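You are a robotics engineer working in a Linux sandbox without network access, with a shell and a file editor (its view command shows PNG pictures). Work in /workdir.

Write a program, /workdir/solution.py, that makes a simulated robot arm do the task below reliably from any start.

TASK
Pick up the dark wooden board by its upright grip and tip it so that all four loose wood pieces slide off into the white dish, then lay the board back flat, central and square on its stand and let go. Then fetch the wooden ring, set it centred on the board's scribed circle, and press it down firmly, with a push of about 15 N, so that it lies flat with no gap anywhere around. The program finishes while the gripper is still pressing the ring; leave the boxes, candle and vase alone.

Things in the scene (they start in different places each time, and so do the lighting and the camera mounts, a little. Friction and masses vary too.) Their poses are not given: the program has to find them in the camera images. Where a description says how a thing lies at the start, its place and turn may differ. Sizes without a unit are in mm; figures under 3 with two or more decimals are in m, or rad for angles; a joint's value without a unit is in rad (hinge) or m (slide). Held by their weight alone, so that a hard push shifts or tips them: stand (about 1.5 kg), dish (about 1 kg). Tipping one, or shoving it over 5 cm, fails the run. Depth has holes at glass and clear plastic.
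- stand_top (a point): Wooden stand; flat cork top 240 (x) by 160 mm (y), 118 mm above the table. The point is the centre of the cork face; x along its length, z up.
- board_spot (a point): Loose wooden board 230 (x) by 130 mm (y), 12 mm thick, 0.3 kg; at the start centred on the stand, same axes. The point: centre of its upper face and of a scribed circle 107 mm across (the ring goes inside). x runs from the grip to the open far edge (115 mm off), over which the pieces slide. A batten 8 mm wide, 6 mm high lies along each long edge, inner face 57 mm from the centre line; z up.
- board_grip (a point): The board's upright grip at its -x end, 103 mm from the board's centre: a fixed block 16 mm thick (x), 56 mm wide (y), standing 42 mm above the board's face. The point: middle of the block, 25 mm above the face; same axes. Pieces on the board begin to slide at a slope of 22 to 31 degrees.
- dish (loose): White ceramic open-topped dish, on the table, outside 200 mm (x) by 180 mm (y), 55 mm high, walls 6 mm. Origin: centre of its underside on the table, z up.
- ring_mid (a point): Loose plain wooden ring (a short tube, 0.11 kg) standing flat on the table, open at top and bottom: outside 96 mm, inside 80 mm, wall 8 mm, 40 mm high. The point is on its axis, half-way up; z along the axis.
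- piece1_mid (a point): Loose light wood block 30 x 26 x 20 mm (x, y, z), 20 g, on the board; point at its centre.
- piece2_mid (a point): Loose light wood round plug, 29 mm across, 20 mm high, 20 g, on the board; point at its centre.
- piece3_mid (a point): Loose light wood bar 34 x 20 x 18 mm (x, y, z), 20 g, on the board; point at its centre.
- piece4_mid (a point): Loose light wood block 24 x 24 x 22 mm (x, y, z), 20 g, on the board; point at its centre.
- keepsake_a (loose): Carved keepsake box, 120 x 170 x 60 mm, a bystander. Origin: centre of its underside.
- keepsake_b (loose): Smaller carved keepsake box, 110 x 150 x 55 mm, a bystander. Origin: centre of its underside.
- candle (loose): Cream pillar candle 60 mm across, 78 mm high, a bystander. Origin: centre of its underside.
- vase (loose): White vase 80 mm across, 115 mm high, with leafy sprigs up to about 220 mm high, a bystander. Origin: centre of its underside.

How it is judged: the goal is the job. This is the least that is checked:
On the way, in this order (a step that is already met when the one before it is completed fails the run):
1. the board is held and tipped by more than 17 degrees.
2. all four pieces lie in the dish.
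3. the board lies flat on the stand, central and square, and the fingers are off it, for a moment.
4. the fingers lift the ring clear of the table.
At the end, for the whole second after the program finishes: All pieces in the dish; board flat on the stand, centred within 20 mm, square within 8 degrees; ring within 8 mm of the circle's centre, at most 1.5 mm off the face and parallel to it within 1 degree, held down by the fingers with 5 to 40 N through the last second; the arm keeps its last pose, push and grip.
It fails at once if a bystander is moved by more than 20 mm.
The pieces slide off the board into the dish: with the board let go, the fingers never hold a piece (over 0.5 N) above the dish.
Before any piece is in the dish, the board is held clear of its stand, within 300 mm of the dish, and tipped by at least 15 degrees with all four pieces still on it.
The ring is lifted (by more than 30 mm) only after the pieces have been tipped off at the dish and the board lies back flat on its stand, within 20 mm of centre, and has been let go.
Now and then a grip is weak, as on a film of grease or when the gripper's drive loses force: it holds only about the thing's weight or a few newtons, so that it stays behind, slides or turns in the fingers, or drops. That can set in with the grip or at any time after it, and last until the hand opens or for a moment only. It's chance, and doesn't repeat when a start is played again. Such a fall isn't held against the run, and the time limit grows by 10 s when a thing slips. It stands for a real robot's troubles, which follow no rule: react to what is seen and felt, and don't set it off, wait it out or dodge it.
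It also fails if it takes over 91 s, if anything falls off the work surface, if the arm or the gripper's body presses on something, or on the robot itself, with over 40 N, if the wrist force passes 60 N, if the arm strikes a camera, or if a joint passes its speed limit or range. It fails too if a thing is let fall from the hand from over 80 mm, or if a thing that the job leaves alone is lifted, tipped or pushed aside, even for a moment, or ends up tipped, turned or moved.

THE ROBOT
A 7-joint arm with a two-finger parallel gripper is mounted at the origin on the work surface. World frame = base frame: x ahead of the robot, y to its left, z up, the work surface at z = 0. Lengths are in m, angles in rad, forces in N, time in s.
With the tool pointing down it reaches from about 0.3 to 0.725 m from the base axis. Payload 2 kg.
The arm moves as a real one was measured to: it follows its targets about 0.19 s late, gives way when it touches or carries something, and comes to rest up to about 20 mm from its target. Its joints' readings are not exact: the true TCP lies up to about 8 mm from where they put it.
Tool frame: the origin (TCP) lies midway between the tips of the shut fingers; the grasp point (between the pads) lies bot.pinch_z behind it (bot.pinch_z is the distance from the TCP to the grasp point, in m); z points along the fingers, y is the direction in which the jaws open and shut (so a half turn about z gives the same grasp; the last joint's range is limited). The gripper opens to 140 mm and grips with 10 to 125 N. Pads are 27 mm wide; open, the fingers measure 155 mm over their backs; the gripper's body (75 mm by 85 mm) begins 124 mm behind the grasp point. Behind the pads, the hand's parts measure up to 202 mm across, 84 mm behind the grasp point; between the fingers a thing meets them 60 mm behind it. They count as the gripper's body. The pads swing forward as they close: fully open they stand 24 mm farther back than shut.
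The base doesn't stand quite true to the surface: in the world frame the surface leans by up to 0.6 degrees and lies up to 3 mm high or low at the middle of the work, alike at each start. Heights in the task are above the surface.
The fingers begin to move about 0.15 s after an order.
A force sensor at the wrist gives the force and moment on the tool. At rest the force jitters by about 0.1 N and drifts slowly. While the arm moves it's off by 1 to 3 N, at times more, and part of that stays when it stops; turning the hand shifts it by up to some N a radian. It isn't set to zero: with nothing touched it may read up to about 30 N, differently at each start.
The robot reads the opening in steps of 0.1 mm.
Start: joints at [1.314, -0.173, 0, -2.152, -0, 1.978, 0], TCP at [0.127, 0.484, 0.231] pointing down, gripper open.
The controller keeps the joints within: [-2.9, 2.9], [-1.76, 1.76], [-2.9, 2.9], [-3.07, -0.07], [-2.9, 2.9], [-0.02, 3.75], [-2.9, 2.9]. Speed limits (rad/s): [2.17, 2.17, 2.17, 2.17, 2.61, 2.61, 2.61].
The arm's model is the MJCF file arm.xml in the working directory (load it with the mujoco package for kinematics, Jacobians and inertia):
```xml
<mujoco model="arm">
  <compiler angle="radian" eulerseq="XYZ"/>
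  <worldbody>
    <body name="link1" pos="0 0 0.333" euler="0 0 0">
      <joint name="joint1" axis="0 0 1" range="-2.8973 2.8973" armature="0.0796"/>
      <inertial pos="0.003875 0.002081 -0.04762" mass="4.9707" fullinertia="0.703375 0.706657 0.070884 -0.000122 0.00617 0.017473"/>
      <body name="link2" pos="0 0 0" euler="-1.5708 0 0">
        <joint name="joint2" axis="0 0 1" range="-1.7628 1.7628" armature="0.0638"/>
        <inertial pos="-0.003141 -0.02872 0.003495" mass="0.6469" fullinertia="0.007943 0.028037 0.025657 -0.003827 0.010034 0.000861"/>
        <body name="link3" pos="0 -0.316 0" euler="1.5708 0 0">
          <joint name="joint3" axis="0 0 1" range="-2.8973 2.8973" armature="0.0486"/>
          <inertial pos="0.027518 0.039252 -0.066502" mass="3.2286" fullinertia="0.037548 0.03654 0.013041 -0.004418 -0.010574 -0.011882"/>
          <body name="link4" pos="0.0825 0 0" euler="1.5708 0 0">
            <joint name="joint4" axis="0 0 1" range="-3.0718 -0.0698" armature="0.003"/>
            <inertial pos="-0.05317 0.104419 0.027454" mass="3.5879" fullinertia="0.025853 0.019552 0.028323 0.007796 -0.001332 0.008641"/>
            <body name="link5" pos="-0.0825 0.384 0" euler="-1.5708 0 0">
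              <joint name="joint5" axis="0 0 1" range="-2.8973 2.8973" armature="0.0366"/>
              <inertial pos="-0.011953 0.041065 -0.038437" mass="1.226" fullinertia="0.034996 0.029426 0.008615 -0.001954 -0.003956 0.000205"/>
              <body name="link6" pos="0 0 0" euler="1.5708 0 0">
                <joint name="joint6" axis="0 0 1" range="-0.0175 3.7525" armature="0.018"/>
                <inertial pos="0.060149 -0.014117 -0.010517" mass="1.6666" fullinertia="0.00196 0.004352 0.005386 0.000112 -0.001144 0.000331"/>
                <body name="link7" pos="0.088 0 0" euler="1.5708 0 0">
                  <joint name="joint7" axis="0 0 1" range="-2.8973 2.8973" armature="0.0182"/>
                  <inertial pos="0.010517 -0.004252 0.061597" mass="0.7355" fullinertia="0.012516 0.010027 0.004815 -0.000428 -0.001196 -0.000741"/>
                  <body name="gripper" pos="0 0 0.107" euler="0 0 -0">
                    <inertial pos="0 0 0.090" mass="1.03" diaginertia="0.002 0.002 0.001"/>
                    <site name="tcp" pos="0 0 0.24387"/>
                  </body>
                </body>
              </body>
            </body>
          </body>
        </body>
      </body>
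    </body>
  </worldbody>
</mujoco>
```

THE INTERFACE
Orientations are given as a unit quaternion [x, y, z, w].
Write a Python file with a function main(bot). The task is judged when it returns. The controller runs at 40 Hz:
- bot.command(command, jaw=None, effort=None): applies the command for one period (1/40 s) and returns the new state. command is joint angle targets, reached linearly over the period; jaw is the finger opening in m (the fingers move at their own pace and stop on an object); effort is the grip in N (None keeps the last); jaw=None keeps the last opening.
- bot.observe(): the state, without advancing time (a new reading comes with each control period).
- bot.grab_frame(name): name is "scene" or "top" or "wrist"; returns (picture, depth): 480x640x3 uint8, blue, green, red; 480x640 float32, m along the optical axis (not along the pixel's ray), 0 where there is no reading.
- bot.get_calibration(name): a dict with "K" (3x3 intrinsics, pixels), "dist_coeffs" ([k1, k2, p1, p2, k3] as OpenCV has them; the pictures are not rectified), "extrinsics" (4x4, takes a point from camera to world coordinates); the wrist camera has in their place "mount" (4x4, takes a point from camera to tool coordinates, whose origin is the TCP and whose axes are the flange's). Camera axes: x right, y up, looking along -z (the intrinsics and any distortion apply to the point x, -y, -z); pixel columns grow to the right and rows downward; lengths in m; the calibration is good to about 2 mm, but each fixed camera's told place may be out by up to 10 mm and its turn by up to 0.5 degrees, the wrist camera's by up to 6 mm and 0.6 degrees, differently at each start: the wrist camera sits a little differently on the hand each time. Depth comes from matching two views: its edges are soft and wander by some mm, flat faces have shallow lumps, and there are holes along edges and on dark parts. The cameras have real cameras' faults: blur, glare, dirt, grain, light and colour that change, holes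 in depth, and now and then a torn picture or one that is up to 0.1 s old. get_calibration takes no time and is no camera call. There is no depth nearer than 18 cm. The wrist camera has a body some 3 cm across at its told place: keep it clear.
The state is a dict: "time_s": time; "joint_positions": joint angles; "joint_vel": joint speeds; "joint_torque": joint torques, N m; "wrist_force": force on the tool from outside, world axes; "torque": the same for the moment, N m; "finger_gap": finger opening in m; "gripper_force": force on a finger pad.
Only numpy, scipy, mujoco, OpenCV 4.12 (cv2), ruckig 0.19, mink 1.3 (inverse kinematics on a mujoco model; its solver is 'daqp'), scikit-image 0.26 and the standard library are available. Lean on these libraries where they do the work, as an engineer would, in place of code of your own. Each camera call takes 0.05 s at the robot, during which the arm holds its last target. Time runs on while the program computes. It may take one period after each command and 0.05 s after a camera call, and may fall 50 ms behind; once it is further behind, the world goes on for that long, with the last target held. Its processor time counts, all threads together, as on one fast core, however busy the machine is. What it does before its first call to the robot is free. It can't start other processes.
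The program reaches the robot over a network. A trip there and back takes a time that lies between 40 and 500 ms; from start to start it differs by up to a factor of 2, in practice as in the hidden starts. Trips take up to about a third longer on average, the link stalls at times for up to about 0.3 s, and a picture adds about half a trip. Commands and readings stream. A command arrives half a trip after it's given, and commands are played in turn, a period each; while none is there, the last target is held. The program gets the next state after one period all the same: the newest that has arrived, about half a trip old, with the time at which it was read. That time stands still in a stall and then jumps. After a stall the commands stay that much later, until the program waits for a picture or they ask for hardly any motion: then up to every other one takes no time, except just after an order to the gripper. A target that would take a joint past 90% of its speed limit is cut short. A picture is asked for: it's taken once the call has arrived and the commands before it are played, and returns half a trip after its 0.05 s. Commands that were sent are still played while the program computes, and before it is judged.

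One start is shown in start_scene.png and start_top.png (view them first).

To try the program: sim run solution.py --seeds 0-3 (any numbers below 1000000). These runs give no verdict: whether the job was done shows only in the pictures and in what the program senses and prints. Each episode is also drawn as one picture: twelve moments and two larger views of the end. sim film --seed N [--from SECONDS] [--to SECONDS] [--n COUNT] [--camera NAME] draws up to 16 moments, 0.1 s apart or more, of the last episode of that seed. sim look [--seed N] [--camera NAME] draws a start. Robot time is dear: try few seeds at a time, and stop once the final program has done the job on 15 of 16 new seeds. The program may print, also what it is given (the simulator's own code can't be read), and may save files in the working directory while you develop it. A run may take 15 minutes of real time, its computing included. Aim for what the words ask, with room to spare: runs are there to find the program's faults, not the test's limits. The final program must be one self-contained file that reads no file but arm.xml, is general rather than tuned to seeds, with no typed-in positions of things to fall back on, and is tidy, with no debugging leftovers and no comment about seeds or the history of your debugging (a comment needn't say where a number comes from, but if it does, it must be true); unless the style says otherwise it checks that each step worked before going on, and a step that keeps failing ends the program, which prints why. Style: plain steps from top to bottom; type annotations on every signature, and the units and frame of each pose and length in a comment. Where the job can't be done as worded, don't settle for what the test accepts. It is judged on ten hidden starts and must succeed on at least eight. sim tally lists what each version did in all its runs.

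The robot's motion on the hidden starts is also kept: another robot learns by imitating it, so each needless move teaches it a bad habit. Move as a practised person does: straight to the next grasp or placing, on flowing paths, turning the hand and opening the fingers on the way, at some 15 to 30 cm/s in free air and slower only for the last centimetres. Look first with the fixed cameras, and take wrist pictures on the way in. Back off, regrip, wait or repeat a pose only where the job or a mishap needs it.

View /workdir/start_scene.png

View /workdir/start_top.png

```bash
cd /workdir; ls -la; sim --help; sim run --help; sim look --help; sim film --help; nproc; python -V
```

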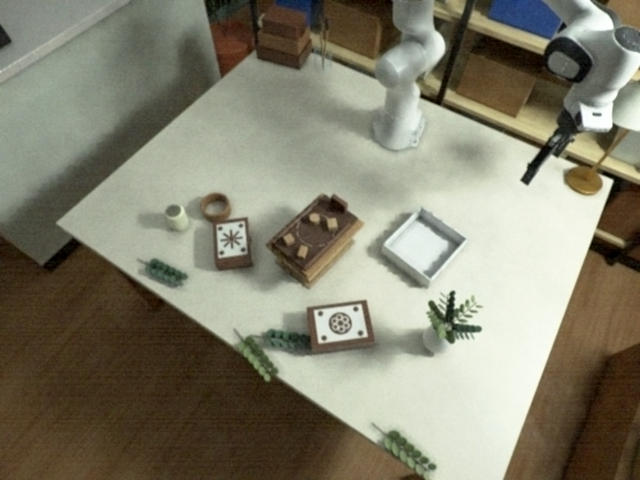

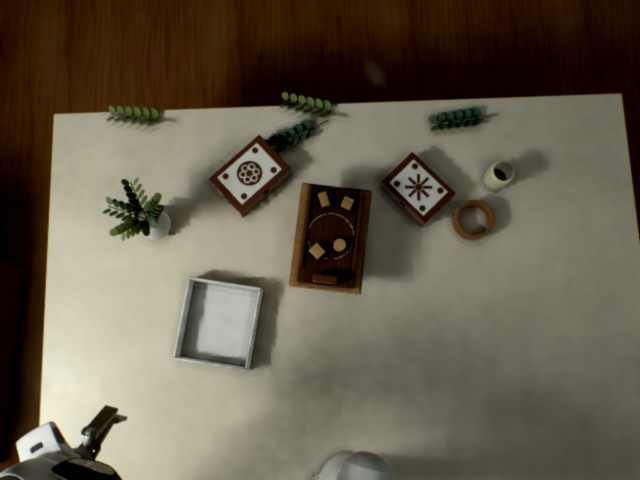

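```text
total 728
drwxr-xr-x  3 agent agent   4096 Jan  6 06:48 .
drwxr-xr-x 23 root  root    4096 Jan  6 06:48 ..
-rw-r--r--  1 agent agent   2537 Jan  1  1970 arm.xml
drwxr-xr-x  2 agent agent   4096 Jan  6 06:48 pics
-rw-r--r--  1 agent agent 409767 Jan  1  1970 start_scene.png
-rw-r--r--  1 agent agent 312949 Jan  1  1970 start_top.png
usage: sim [-h] {run,look,film,tally} ...

positional arguments:
  {run,look,film,tally}

options:
  -h, --help            show this help message and exit
usage: sim run [-h] [--seeds SEEDS] [--film] program

positional arguments:
  program

options:
  -h, --help     show this help message and exit
  --seeds SEEDS
  --film
usage: sim look [-h] [--seed SEED] [--camera CAMERA]

options:
  -h, --help       show this help message and exit
  --seed SEED
  --camera CAMERA
usage: sim film [-h] [--seed SEED] [--from START] [--to STOP] [--n N]
                [--camera CAMERA]

options:
  -h, --help       show this help message and exit
  --seed SEED
  --from START
  --to STOP
  --n N
  --camera CAMERA
4
Python 3.13.15
```

```bash
cd /workdir; mkdir -p dev data; cat > dev/collect.py <<'E'
import numpy as np, pickle, time, os
def main(bot):
    d={'state':bot.observe(),'pinch':bot.pinch_z}
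    print([a for a in dir(bot) if not a.startswith('_')], bot.pinch_z)
    print(d['state'])
    for n in ['top','scene','wrist']:
        d[n]=[]
        for k in range(2):
            d[n].append(bot.grab_frame(n)); print(n,bot.observe()['time_s'])
        d[n+'_cal']=bot.get_calibration(n)
    print(d['top_cal'],d['scene_cal'],d['wrist_cal'])
    k=int(abs(d['top_cal']['extrinsics'][0][3])*1e7)%100000
    pickle.dump(d,open(f'/workdir/data/s_{k}.pkl','wb')); print('saved',k)
E
sim run dev/collect.py --seeds 0-1; ls pics data; for s in 2 3; do sim look --seed $s --camera top; done
```

```text
seed 0: ran (3.07 s)
  peaks (forces smoothed over 0.04 s; joint_speed as a share of its limit): {'wrist_N': 0.04, 'joint_speed': 0.0}
  printed:
    ['Unreachable', 'command', 'get_calibration', 'grab_frame', 'observe', 'pinch_z'] 0.0188
    {'time_s': 0.0, 'joint_positions': array([ 1.31399764e+00, -1.69082058e-01,  4.63514340e-06, -2.15132422e+00,
           -3.50750450e-07,  1.97839472e+00,  4.32021787e-06]), 'joint_vel': array([-0.00101704,  0.00011921, -0.00072764,  0.00032576,  0.00060297,
            0.00076759,  0.00024919]), 'joint_torque': array([-8.97685889e-02, -2.63588294e+01, -2.77443062e-01,  2.42166944e+01,
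            6.46652715e-01,  2.65305593e+00, -8.11352667e-03]), 'wrist_force': array([ 2.33755684,  4.45660615, -7.46250722]), 'torque': array([ 0.11119287, -0.14660496, -0.05494602]), 'gripper_force': 0.0, 'finger_gap': 0.140007}
    top 0.2
    top 0.525
    scene 0.8083
    scene 1.1083
    wrist 1.3667
    wrist 1.6833
    {'K': array([[608.82666667,   0.        , 312.39333333],
           [  0.        , 608.30666667, 233.68666667],
           [  0.        ,   0.        ,   1.        ]]), 'dist_coeffs': array([0., 0., 0., 0., 0.]), 'extrinsics': array([[-0.01014132,  0.98289635, -0.18388018,  0.3241209 ],
           [-0.99994012, -0.01072437, -0.00217658,  0.03931123],
           [-0.00411135,  0.1838471 ,  0.98294626,  1.53003972],
           [ 0.        ,  0.        ,  0.        ,  1.        ]])} {'K': array([[427.70666667,   0.        , 319.5       ],
           [  0.        , 427.70666667, 239.5       ],
           [  0.        ,   0.        ,   1.        ]]), 'dist_coeffs': array([-0.05,  0.06,  0.  ,  0.  ,  0.  ]), 'extrinsics': array([[-0.5172481 , -0.74125481,  0.42777998,  1.0979433 ],
           [ 0.8556985 , -0.45686943,  0.24300286,  0.3609655 ],
           [ 0.01531255,  0.49174346,  0.87060548,  1.18564336],
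           [ 0.        ,  0.        ,  0.        ,  1.        ]])} {'K': array([[386.78,   0.  , 323.41],
           [  0.  , 386.3 , 243.35],
           [  0.  ,   0.  ,   1.  ]]), 'dist_coeffs': array([-0.05493,  0.06503,  0.00039,  0.0004 , -0.02088]), 'mount': array([[-2.63762408e-04, -9.80291459e-01, -1.97556540e-01,
            -6.60463586e-02],
           [-9.99999895e-01,  3.32441073e-04, -3.14475867e-04,
             2.24863388e-03],
           [ 3.73953914e-04,  1.97556437e-01, -9.80291444e-01,
            -2.22776219e-01],
           [ 0.00000000e+00,  0.00000000e+00,  0.00000000e+00,
             1.00000000e+00]])}
    saved 41209
seed 1: ran (2.66 s)
  peaks (forces smoothed over 0.04 s; joint_speed as a share of its limit): {'wrist_N': 0.04, 'joint_speed': 0.0}
  printed:
    ['Unreachable', 'command', 'get_calibration', 'grab_frame', 'observe', 'pinch_z'] 0.0188
    {'time_s': 0.0, 'joint_positions': array([ 1.31400049e+00, -1.69079442e-01,  6.54194809e-07, -2.15132706e+00,
            4.55629904e-07,  1.97840227e+00, -1.32204407e-06]), 'joint_vel': array([-8.72700515e-04,  4.85779169e-04,  1.15554284e-03,  1.17966020e-03,
            7.26871696e-04,  1.83571205e-05,  5.31979590e-04]), 'joint_torque': array([-8.89759648e-02, -2.63529315e+01, -2.74607738e-01,  2.42237151e+01,
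            6.51906468e-01,  2.65532113e+00, -8.20587155e-03]), 'wrist_force': array([ 0.65366735, -4.27440718, -1.92500437]), 'torque': array([-0.04556735,  0.00417692, -0.04420381]), 'gripper_force': 0.0, 'finger_gap': 0.140007}
    top 0.175
    top 0.3667
    scene 0.575
    scene 0.8083
    wrist 1.0667
    wrist 1.2833
    {'K': array([[608.82666667,   0.        , 312.39333333],
           [  0.        , 608.30666667, 233.68666667],
           [  0.        ,   0.        ,   1.        ]]), 'dist_coeffs': array([0., 0., 0., 0., 0.]), 'extrinsics': array([[-0.01970163,  0.98148656, -0.19051505,  0.3017098 ],
           [-0.99972297, -0.02179328, -0.00888978,  0.05130894],
           [-0.01287714,  0.19028713,  0.98164402,  1.5480326 ],
           [ 0.        ,  0.        ,  0.        ,  1.        ]])} {'K': array([[427.70666667,   0.        , 319.5       ],
           [  0.        , 427.70666667, 239.5       ],
           [  0.        ,   0.        ,   1.        ]]), 'dist_coeffs': array([-0.05,  0.06,  0.  ,  0.  ,  0.  ]), 'extrinsics': array([[-0.47863611, -0.76162347,  0.43684914,  1.10236816],
           [ 0.87793529, -0.42178593,  0.22655298,  0.34091983],
           [ 0.01170876,  0.49196171,  0.8705381 ,  1.14333226],
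           [ 0.        ,  0.        ,  0.        ,  1.        ]])} {'K': array([[386.78,   0.  , 323.41],
           [  0.  , 386.3 , 243.35],
           [  0.  ,   0.  ,   1.  ]]), 'dist_coeffs': array([-0.05493,  0.06503,  0.00039,  0.0004 , -0.02088]), 'mount': array([[-2.63762408e-04, -9.80291459e-01, -1.97556540e-01,
            -6.60472035e-02],
           [-9.99999895e-01,  3.32441073e-04, -3.14475867e-04,
             2.25521895e-03],
           [ 3.73953914e-04,  1.97556437e-01, -9.80291444e-01,
            -2.22772972e-01],
           [ 0.00000000e+00,  0.00000000e+00,  0.00000000e+00,
             1.00000000e+00]])}
    saved 17098
2 run
data:
s_17098.pkl
s_41209.pkl

pics:
picture: /workdir/pics/look_1.png
picture: /workdir/pics/look_2.png
```

```bash
cd /workdir; for s in 4 5 6 7 8 9 10 11 12 13; do sim look --seed $s --camera top; done; python - <<'E'
import cv2,numpy as np,pickle
ims=[cv2.imread(f'pics/look_{i}.png') for i in range(1,13)]
print(ims[0].shape)
ims=[cv2.resize(i,(480,360)) for i in ims]
cv2.imwrite('dev/m.png',np.vstack([np.hstack(ims[i*4:i*4+4]) for i in range(3)]))
d=pickle.load(open('data/s_41209.pkl','rb'))
rows=[]
for n in ['top','scene','wrist']:
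    im,z=d[n][0]
    lo,hi={'top':(1.3,1.7),'scene':(.9,1.9),'wrist':(.15,.7)}[n]
    c=cv2.applyColorMap(np.clip((z-lo)/(hi-lo)*255,0,255).astype(np.uint8),cv2.COLORMAP_TURBO);c[z==0]=0
    rows.append(np.vstack([im,c]))
cv2.imwrite('dev/d.png',np.hstack(rows))
E
```

View /workdir/dev/m.png

View /workdir/dev/d.png

```text
picture: /workdir/pics/look_3.png
picture: /workdir/pics/look_4.png
picture: /workdir/pics/look_5.png
picture: /workdir/pics/look_6.png
picture: /workdir/pics/look_7.png
picture: /workdir/pics/look_8.png
picture: /workdir/pics/look_9.png
picture: /workdir/pics/look_10.png
picture: /workdir/pics/look_11.png
picture: /workdir/pics/look_12.png
(480, 640, 3)
```

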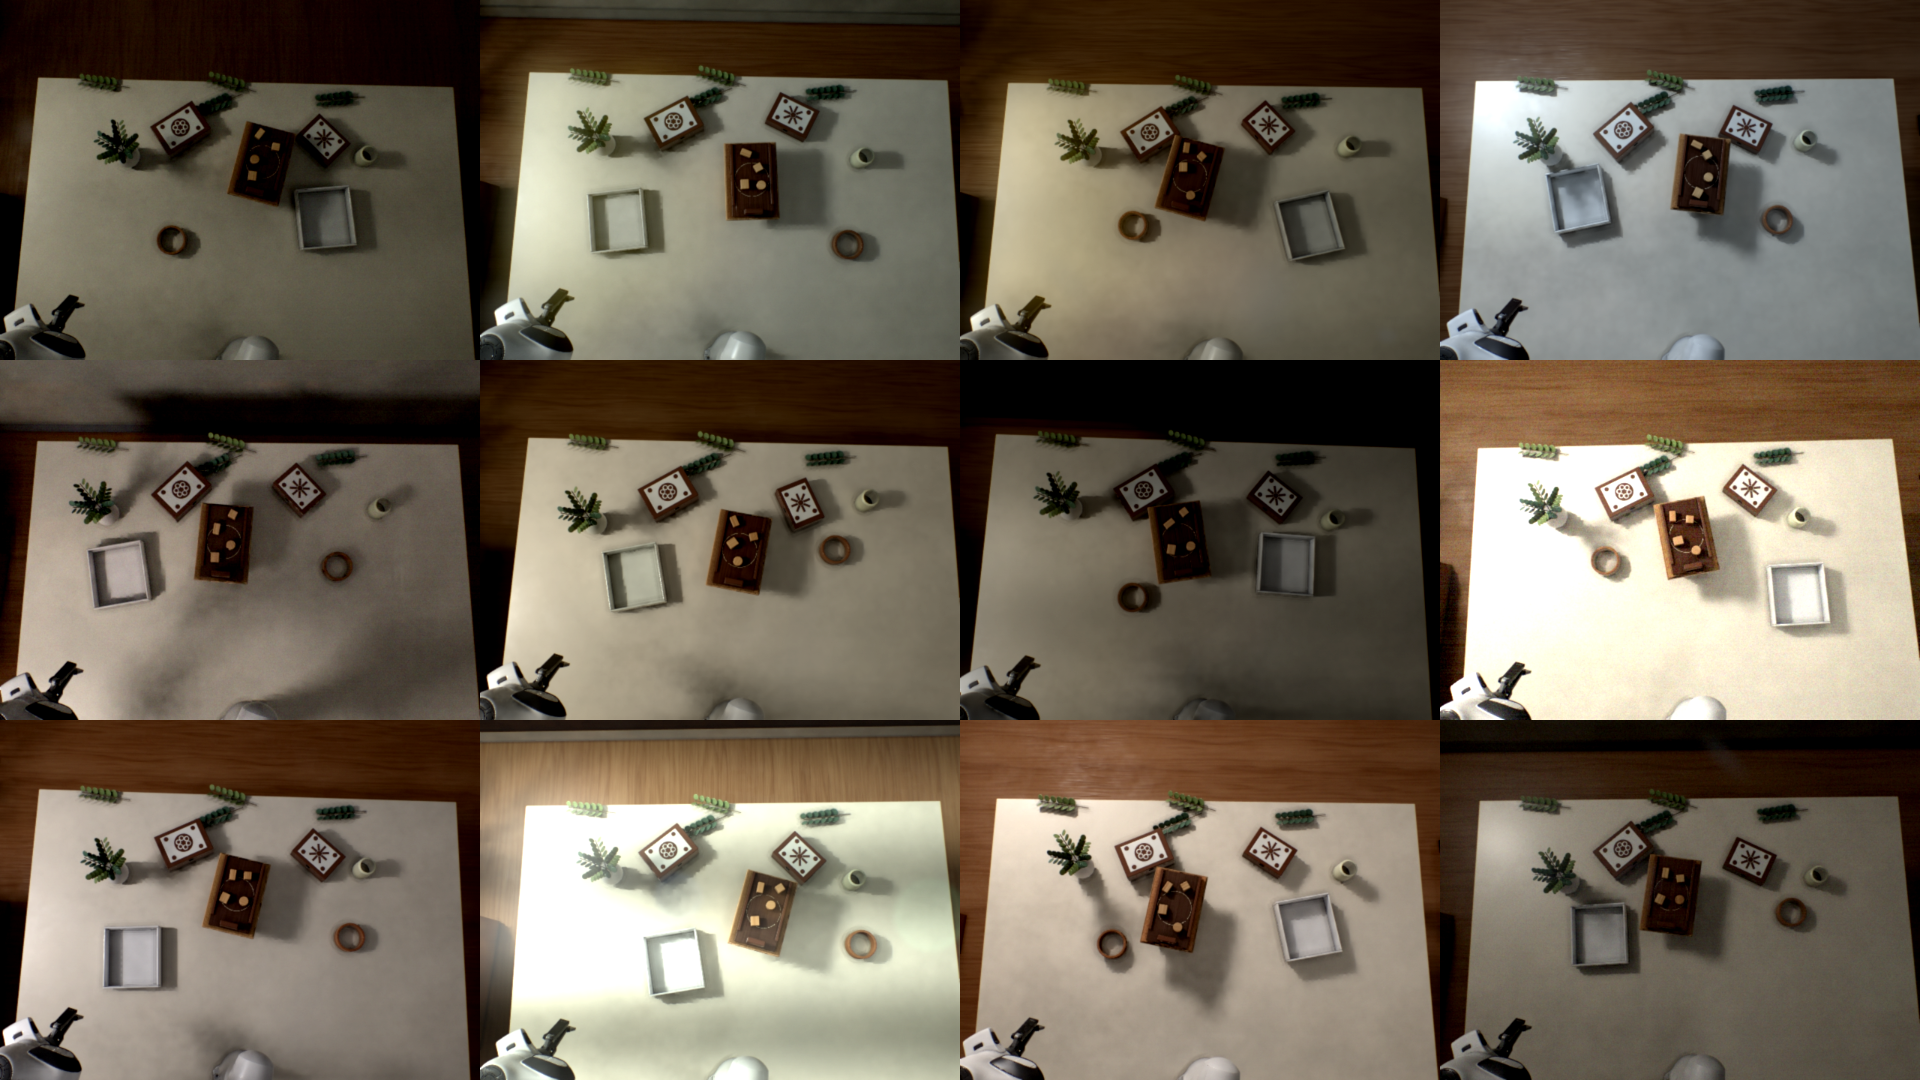

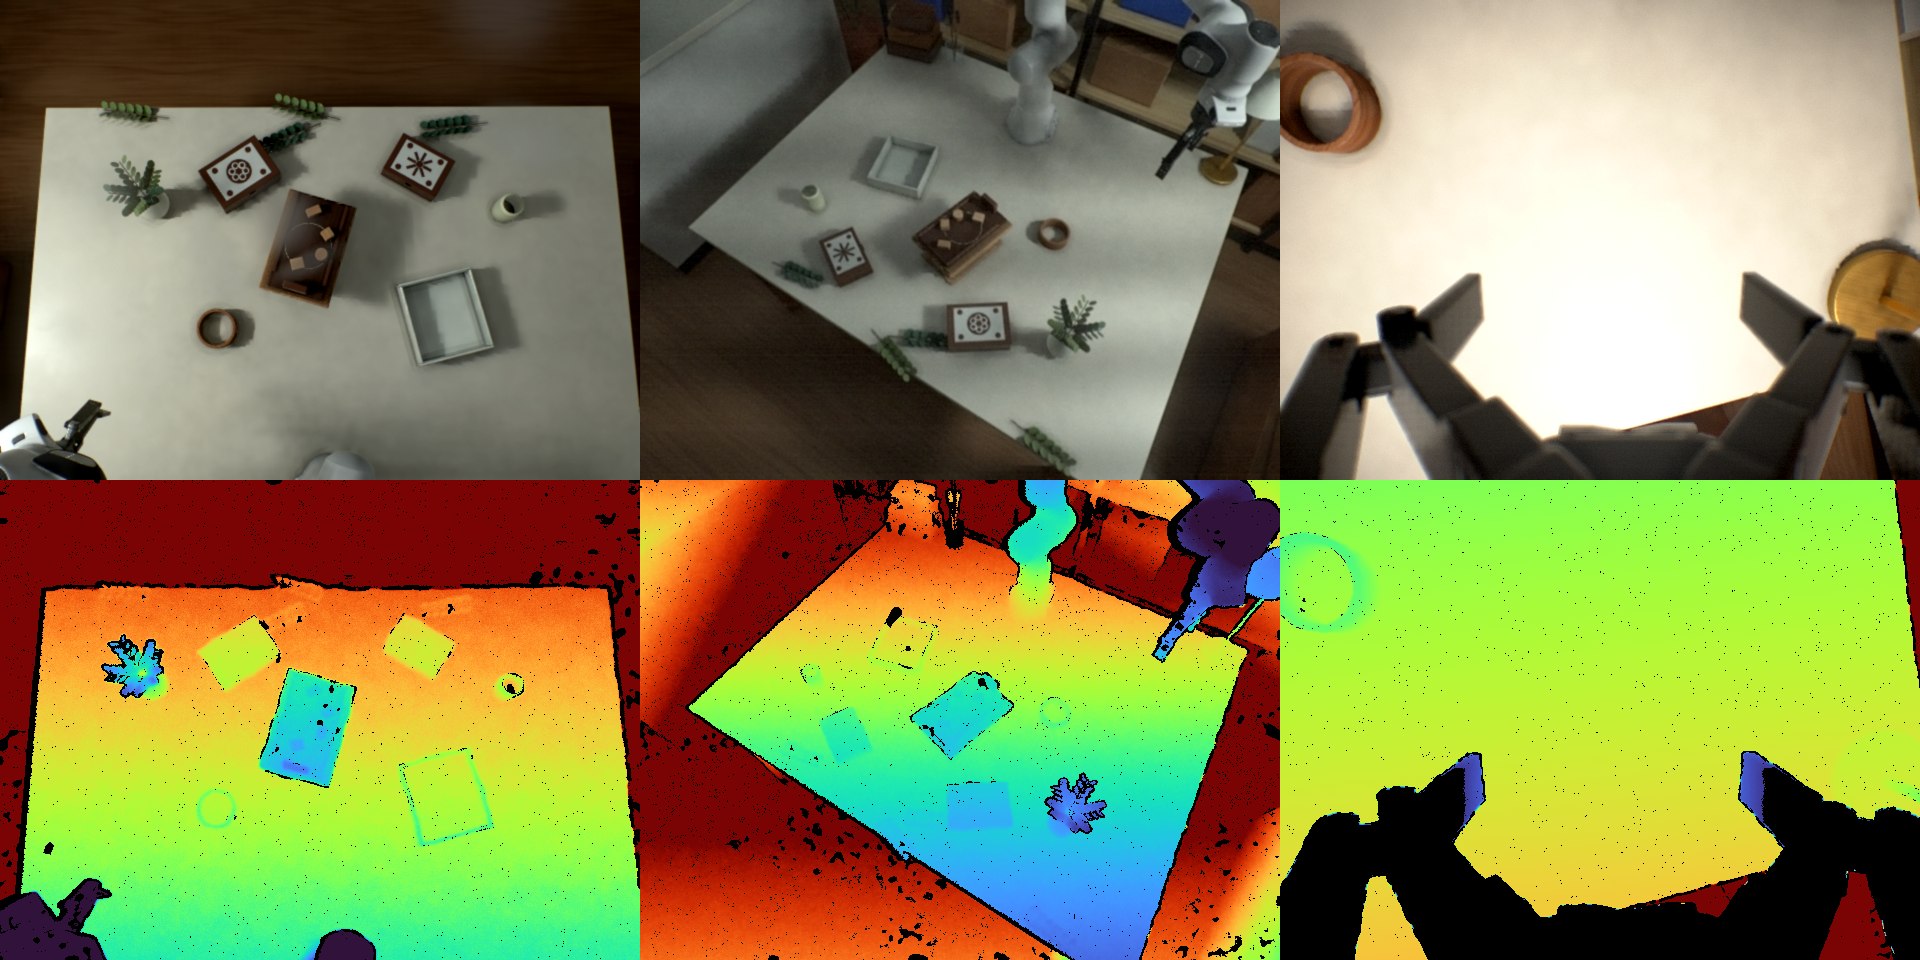

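```bash
cd /workdir; rm data/*; cat > dev/collect.py <<'E'
import numpy as np, pickle, glob
def main(bot):
    d={'state':bot.observe(),'pinch':bot.pinch_z}
    for n in ['top','scene']:
        d[n]=bot.grab_frame(n)
        d[n+'_cal']=bot.get_calibration(n)
    k=int(abs(d['top_cal']['extrinsics'][0][3])*1e7)%100000
    pickle.dump(d,open(f'/workdir/data/s_{k}.pkl','wb')); print('saved',k,bot.observe()['time_s'])
E
sim run dev/collect.py --seeds 0-11 | grep saved
cat > dev/hm.py <<'E'
import cv2,numpy as np,pickle,glob
def cloud(z,cal):
    K=cal['K'];T=cal['extrinsics']
    v,u=np.mgrid[:480,:640]
    n=cv2.undistortPoints(np.stack([u,v],-1).reshape(-1,1,2).astype(np.float32),K,cal['dist_coeffs']).reshape(480,640,2)
    P=np.stack([n[...,0]*z,-n[...,1]*z,-z],-1)
    return P@T[:3,:3].T+T[:3,3]
rows=[]
for f in sorted(glob.glob('data/s_*'))[:4]:
    d=pickle.load(open(f,'rb'));r=[]
    for n in ['top','scene']:
        im,z=d[n];P=cloud(z,d[n+'_cal'])[z>0]
        m=(P[:,0]>.2)&(P[:,0]<.9)&(abs(P[:,1])<.6)&(abs(P[:,2])<.02)
        A=np.c_[P[m,:2],np.ones(m.sum())];c=np.linalg.lstsq(A,P[m,2],rcond=None)[0];print(f,n,c,np.std(A@c-P[m,2]))
        P=P[np.argsort(P[:,2])]
        H=np.full((240,400),-1.);i=((.9-P[:,0])/.003).astype(int);j=((.6-P[:,1])/.003).astype(int)
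        ok=(i>=0)&(i<240)&(j>=0)&(j<400);H[i[ok],j[ok]]=(P[:,2]-P[:,:2]@c[:2]-c[2])[ok]
        col=cv2.applyColorMap(np.clip((H+.01)/.19*255,0,255).astype(np.uint8),cv2.COLORMAP_TURBO);col[H==-1]=0
        r.append(cv2.resize(col,None,fx=2,fy=2,interpolation=0))
    rows.append(np.hstack(r))
cv2.imwrite('dev/d.png',np.vstack(rows))
E
python dev/hm.py
```

View /workdir/dev/d.png

```text
    saved 41209 0.525
    saved 17098 0.3667
    saved 66687 0.4333
    saved 92330 0.4417
    saved 35899 0.3667
    saved 37177 0.5083
    saved 91277 0.375
    saved 74653 0.3167
    saved 56493 0.55
    saved 67006 0.325
    saved 9225 0.4083
    saved 85954 0.5083
data/s_17098.pkl top [-0.00315517  0.01165847 -0.00136111] 0.004999621677669889
data/s_17098.pkl scene [ 0.00104283  0.00851163 -0.00410197] 0.004650715951281381
data/s_35899.pkl top [-0.00242263  0.00345607 -0.0089555 ] 0.005464794602395199
data/s_35899.pkl scene [-0.0054847   0.00455071  0.01186318] 0.003871444408472925
data/s_37177.pkl top [ 0.0005246   0.00601098 -0.00847855] 0.005335250149373558
data/s_37177.pkl scene [-0.00531172  0.00135426  0.01046584] 0.0039120503071926275
data/s_41209.pkl top [-0.00337712  0.00603767  0.00300623] 0.004716840155649949
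data/s_41209.pkl scene [-0.00731533  0.00989267  0.01143153] 0.004032788242934417
```

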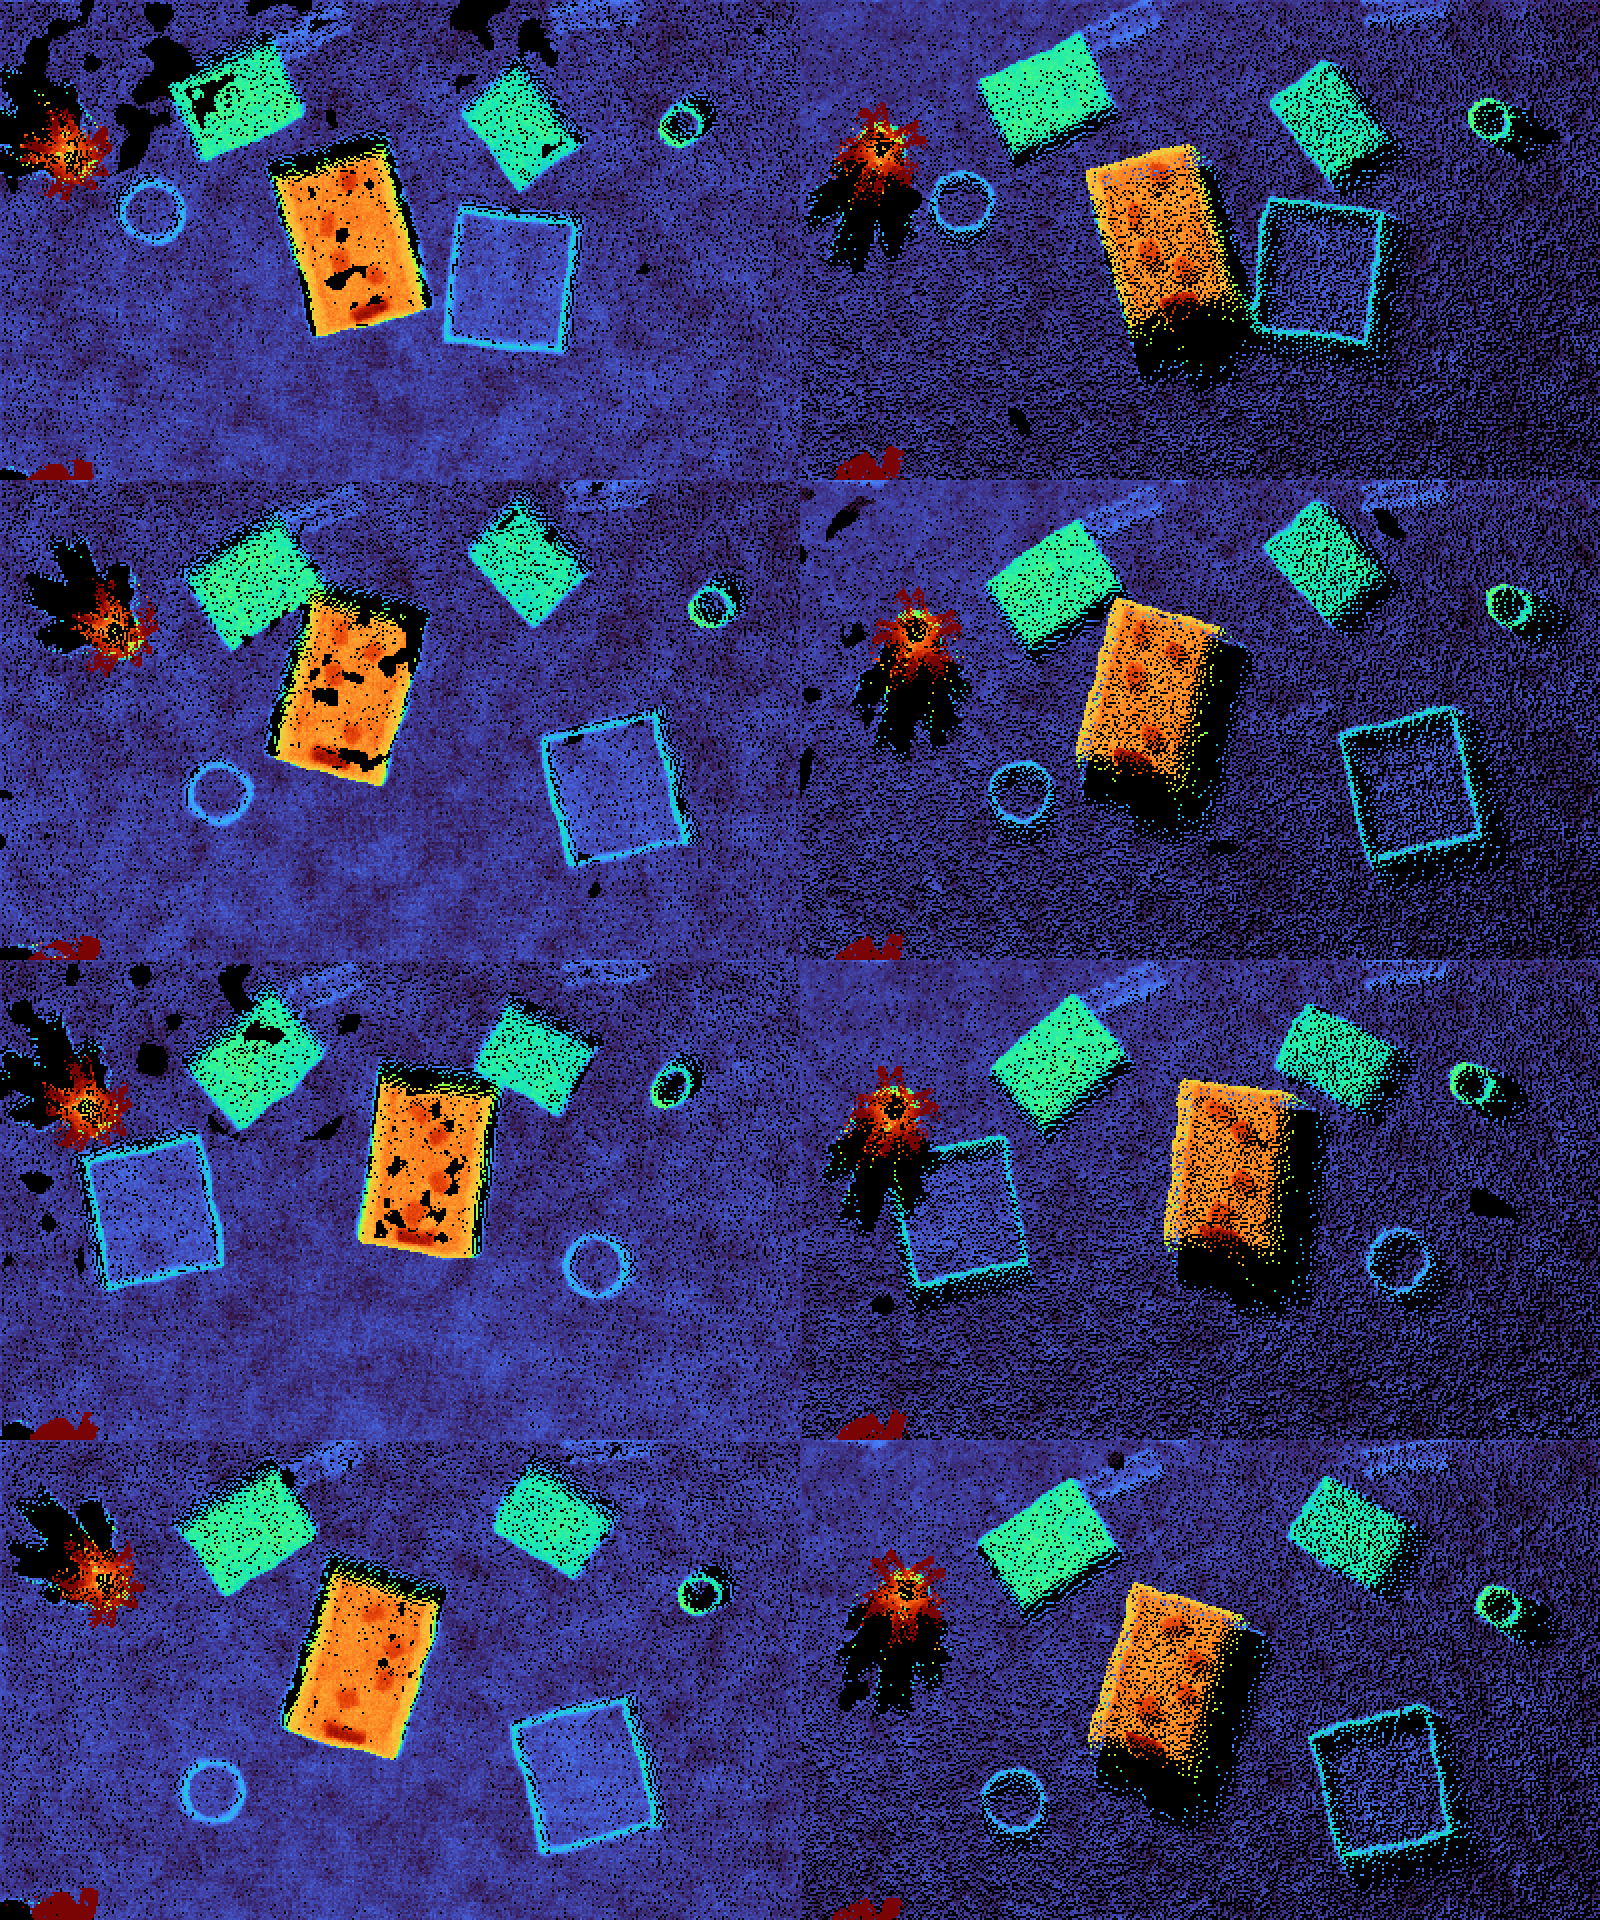

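```bash
cd /workdir; cat > dev/per.py <<'E'
import cv2,numpy as np,pickle,glob,time
from scipy.optimize import least_squares
from scipy import ndimage
CELL=0.004; X0,Y0=0.1,-0.7; NX,NY=200,350
def rays(cal):
    v,u=np.mgrid[:480,:640]
    n=cv2.undistortPoints(np.stack([u,v],-1).reshape(-1,1,2).astype(np.float32),cal['K'],cal['dist_coeffs']).reshape(480,640,2)
    return np.stack([n[...,0],-n[...,1],-np.ones((480,640),np.float32)],-1)
def survey(z,cal):
    T=cal['extrinsics'];P=(rays(cal)*z[...,None])[z>0]@T[:3,:3].T+T[:3,3]
    P=P[(P[:,0]>X0)&(P[:,0]<X0+NX*CELL)&(abs(P[:,1])<-Y0)&(P[:,2]>-.04)&(P[:,2]<.26)]
    S=P[::15];m=abs(S[:,2]-np.median(S[:,2]))<.02
    for k in range(3):
        c=np.linalg.lstsq(np.c_[S[m,:2],np.ones(m.sum())],S[m,2],rcond=None)[0]
        m=abs(S[:,2]-S[:,:2]@c[:2]-c[2])<.008
    P[:,2]-=P[:,:2]@c[:2]+c[2]
    return P
def grid(P):
    H=np.full((NX,NY),-1,np.float32);i=((P[:,0]-X0)/CELL).astype(int);j=((P[:,1]-Y0)/CELL).astype(int)
    np.maximum.at(H,(i,j),P[:,2].astype(np.float32));return H
def box(x,y,a,b): return np.maximum(abs(x)-a,abs(y)-b)
def match(E,tf,yaws,half):
    n=int(half/CELL);x,y=np.mgrid[-n:n+1,-n:n+1]*CELL;best=(-9,)
    for a in yaws:
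        t=tf(x*np.cos(a)+y*np.sin(a),-x*np.sin(a)+y*np.cos(a)).astype(np.float32)
        s=cv2.filter2D(E,-1,t,borderType=cv2.BORDER_CONSTANT);i,j=np.unravel_index(s.argmax(),s.shape)
        if s[i,j]>best[0]:best=(s[i,j],X0+(i+.5)*CELL,Y0+(j+.5)*CELL,a)
    return best
def shape(on,off): return on/on.sum()-off/off.sum()
def find(H):
    st=match(((H>.1)&(H<.18)).astype(np.float32),lambda x,y:shape(box(x,y,.12,.08)<0,abs(box(x,y,.12,.08)-.012)<.012),np.radians(np.arange(-90,90,6)),.17)
    E=np.where(H>-.5,np.clip((H-.01)/.015,0,1),0).astype(np.float32)
    di=match(E,lambda x,y:shape(abs(box(x,y,.097,.087))<.005,box(x,y,.08,.07)<0),np.radians(np.arange(-90,90,4)),.14)
    ri=match(E,lambda x,y:shape(abs(np.hypot(x,y)-.044)<.005,(np.hypot(x,y)<.03)|(abs(np.hypot(x,y)-.064)<.006)),[0],.072)
    return st,di,ri
if __name__=='__main__':
  ims=[]
  for f in sorted(glob.glob('data/s_*')):
    d=pickle.load(open(f,'rb'))
    for n in ['top','scene']:
        t=time.process_time();H=grid(survey(d[n][1],d[n+'_cal']));r=find(H);print(f,n,np.round(r,3).tolist(),round(time.process_time()-t,3))
E
python dev/per.py
```

```text
data/s_17098.pkl top [[0.82, 0.53, 0.07, 0.314], [0.9, 0.478, -0.166, -0.105], [0.897, 0.582, 0.37, 0.0]] 0.688
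data/s_17098.pkl scene [[0.794, 0.55, 0.062, 0.314], [0.777, 0.494, -0.178, -0.105], [0.825, 0.594, 0.358, 0.0]] 0.666
data/s_35899.pkl top [[0.758, 0.578, 0.082, -0.209], [0.828, 0.434, -0.318, 0.244], [0.887, 0.43, 0.27, 0.0]] 0.661
data/s_35899.pkl scene [[0.794, 0.59, 0.082, -0.209], [0.733, 0.442, -0.318, 0.244], [0.744, 0.43, 0.27, 0.0]] 0.662
data/s_37177.pkl top [[0.793, 0.582, -0.038, -0.105], [0.829, 0.522, 0.37, 0.175], [0.938, 0.442, -0.294, 0.0]] 0.673
data/s_37177.pkl scene [[0.789, 0.594, -0.038, -0.105], [0.667, 0.522, 0.362, 0.175], [0.704, 0.446, -0.298, 0.0]] 0.657
data/s_41209.pkl top [[0.861, 0.558, 0.054, -0.314], [0.881, 0.398, -0.278, 0.244], [0.934, 0.374, 0.282, 0.0]] 0.664
data/s_41209.pkl scene [[0.794, 0.55, 0.058, -0.314], [0.714, 0.386, -0.274, 0.244], [0.746, 0.358, 0.278, 0.0]] 0.656
data/s_56493.pkl top [[0.798, 0.566, 0.082, 0.209], [0.869, 0.51, -0.278, -0.035], [0.846, 0.39, 0.234, 0.0]] 0.661
data/s_56493.pkl scene [[0.819, 0.582, 0.086, 0.209], [0.736, 0.522, -0.27, -0.035], [0.7, 0.402, 0.23, 0.0]] 0.664
data/s_66687.pkl top [[0.81, 0.634, -0.042, -0.209], [0.843, 0.474, -0.262, 0.105], [0.88, 0.39, 0.25, 0.0]] 0.657
data/s_66687.pkl scene [[0.797, 0.63, -0.03, -0.209], [0.755, 0.458, -0.25, 0.105], [0.787, 0.378, 0.258, 0.0]] 0.647
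data/s_67006.pkl top [[0.83, 0.598, 0.014, 0.209], [0.783, 0.406, -0.354, 0.035], [0.912, 0.538, 0.29, 0.0]] 0.66
data/s_67006.pkl scene [[0.793, 0.586, 0.018, 0.209], [0.724, 0.394, -0.35, 0.035], [0.798, 0.518, 0.29, 0.0]] 0.652
data/s_74653.pkl top [[0.859, 0.538, -0.014, -0.209], [0.845, 0.454, 0.33, 0.244], [0.887, 0.57, -0.338, 0.0]] 0.658
data/s_74653.pkl scene [[0.761, 0.534, -0.002, -0.105], [0.721, 0.446, 0.338, 0.244], [0.713, 0.554, -0.326, 0.0]] 0.655
data/s_85954.pkl top [[0.86, 0.518, -0.09, -0.314], [0.804, 0.37, 0.206, 0.175], [0.913, 0.422, -0.422, 0.0]] 0.662
data/s_85954.pkl scene [[0.751, 0.534, -0.094, -0.314], [0.662, 0.374, 0.198, 0.175], [0.633, 0.434, -0.43, 0.0]] 0.661
data/s_91277.pkl top [[0.827, 0.566, 0.074, 0.0], [0.803, 0.466, 0.422, 0.175], [0.874, 0.506, -0.306, 0.0]] 0.679
data/s_91277.pkl scene [[0.795, 0.582, 0.082, 0.0], [0.688, 0.478, 0.426, 0.175], [0.653, 0.518, -0.298, 0.0]] 0.668
data/s_9225.pkl top [[0.785, 0.566, 0.034, -0.209], [0.846, 0.362, 0.378, 0.035], [0.902, 0.446, -0.35, 0.0]] 0.677
data/s_9225.pkl scene [[0.794, 0.578, 0.046, -0.209], [0.722, 0.37, 0.382, 0.035], [0.687, 0.45, -0.342, 0.0]] 0.663
data/s_92330.pkl top [[0.882, 0.554, -0.05, 0.0], [0.846, 0.426, 0.386, 0.105], [0.882, 0.362, -0.378, 0.0]] 0.658
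data/s_92330.pkl scene [[0.798, 0.562, -0.042, 0.0], [0.726, 0.426, 0.394, 0.175], [0.722, 0.366, -0.37, 0.0]] 0.651
```

```bash
cd /workdir; (sed '/^if __name__/,$d' dev/per.py; cat <<'E'
import mujoco, mink
from scipy.spatial.transform import Rotation as Ro, Slerp
M=mujoco.MjModel.from_xml_path('arm.xml');C=mink.Configuration(M)
FT=mink.FrameTask('tcp','site',1.,.3,lm_damping=1e-3);PT=mink.PostureTask(M,[1e-3,1e-3,2e-2,1e-3,1e-3,1e-3,1e-3])
def fk(q):
    C.update(q);return C.get_transform_frame_to_world('tcp','site').as_matrix()
def ik(T,q):
    C.update(q);FT.set_target(mink.SE3.from_matrix(T));r=q.copy();r[2]=0;PT.set_target(r)
    for k in range(2): C.integrate_inplace(mink.solve_ik(C,[FT,PT],1.,'daqp',1e-6),1.)
    return C.q.copy()
def down(p,yaw):
    T=np.eye(4);T[:3,:3]=Ro.from_euler('xz',[np.pi,yaw]).as_matrix();T[:3,3]=p;return T
def main(bot):
    L=[];F=[];q=bot.observe()['joint_positions'].copy()
    cal=bot.get_calibration('top');st,di,ri=find(grid(survey(bot.grab_frame('top')[1],cal)))
    def cmd(jaw=None):
        s=bot.command(q,jaw);L.append((q.copy(),s))
    def go(T,dur,jaw=None,wait=30):
        nonlocal q
        A=fk(q);sl=Slerp([0,1],Ro.from_matrix([A[:3,:3],T[:3,:3]]));n=int(dur*40)
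        for k in range(1,n+1):
            u=k/n;s=u**3*(10-15*u+6*u*u);B=np.eye(4);B[:3,:3]=sl(s).as_matrix();B[:3,3]=A[:3,3]*(1-s)+T[:3,3]*s
            q=ik(B,q);cmd(jaw)
        for k in range(wait):cmd()
    def pic():
        f=bot.grab_frame('wrist');F.append((f,bot.observe()))
    pic()
    a=st[3];u=np.array([np.cos(a),np.sin(a)]);c=np.array(st[1:3]);g=c-.103*u
    go(down([*g,.23],a+np.pi/2),3,.044);pic()
    go(down([*g,.19],a+np.pi/2),1,.044);pic()
    p=np.array(di[1:3])-[.2,0];T=down([*p,.23],np.pi/2)
    go(T,2.5)
    T2=T.copy();T2[:3,:3]=Ro.from_euler('y',.66).as_matrix()@T[:3,:3];go(T2,2);pic()
    go(T,1.5,wait=0)
    go(down([*(c-.05*u),.26],a+np.pi/2),2.5,.14);pic()
    go(down([*ri[1:3],.22],np.pi/2),2,wait=0)
    go(down([*ri[1:3],.08],np.pi/2),1.2);pic()
    for k in range(3): go(down([*ri[1:3],.08-.002*(k+1)],np.pi/2),.1,wait=15)
    pickle.dump(dict(L=L,F=F,cal=bot.get_calibration('wrist'),r=(st,di,ri)),open('/workdir/data/exp1.pkl','wb'))
E
) > dev/exp1.py; sim run dev/exp1.py --seeds 0; python -c "import matplotlib; print(matplotlib.__version__)"
```

```text
seed 0: ran (25.47 s, 0.28 s of it while the program computed)
  peaks (forces smoothed over 0.04 s; joint_speed as a share of its limit): {'wrist_N': 1.18, 'joint_speed': 0.46}
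seed 0 drawn, picture: /workdir/pics/film_15_0.png
1 run
Traceback (most recent call last):
  File "<string>", line 1, in <module>
    import matplotlib; print(matplotlib.__version__)
    ^^^^^^^^^^^^^^^^^
ModuleNotFoundError: No module named 'matplotlib'
```

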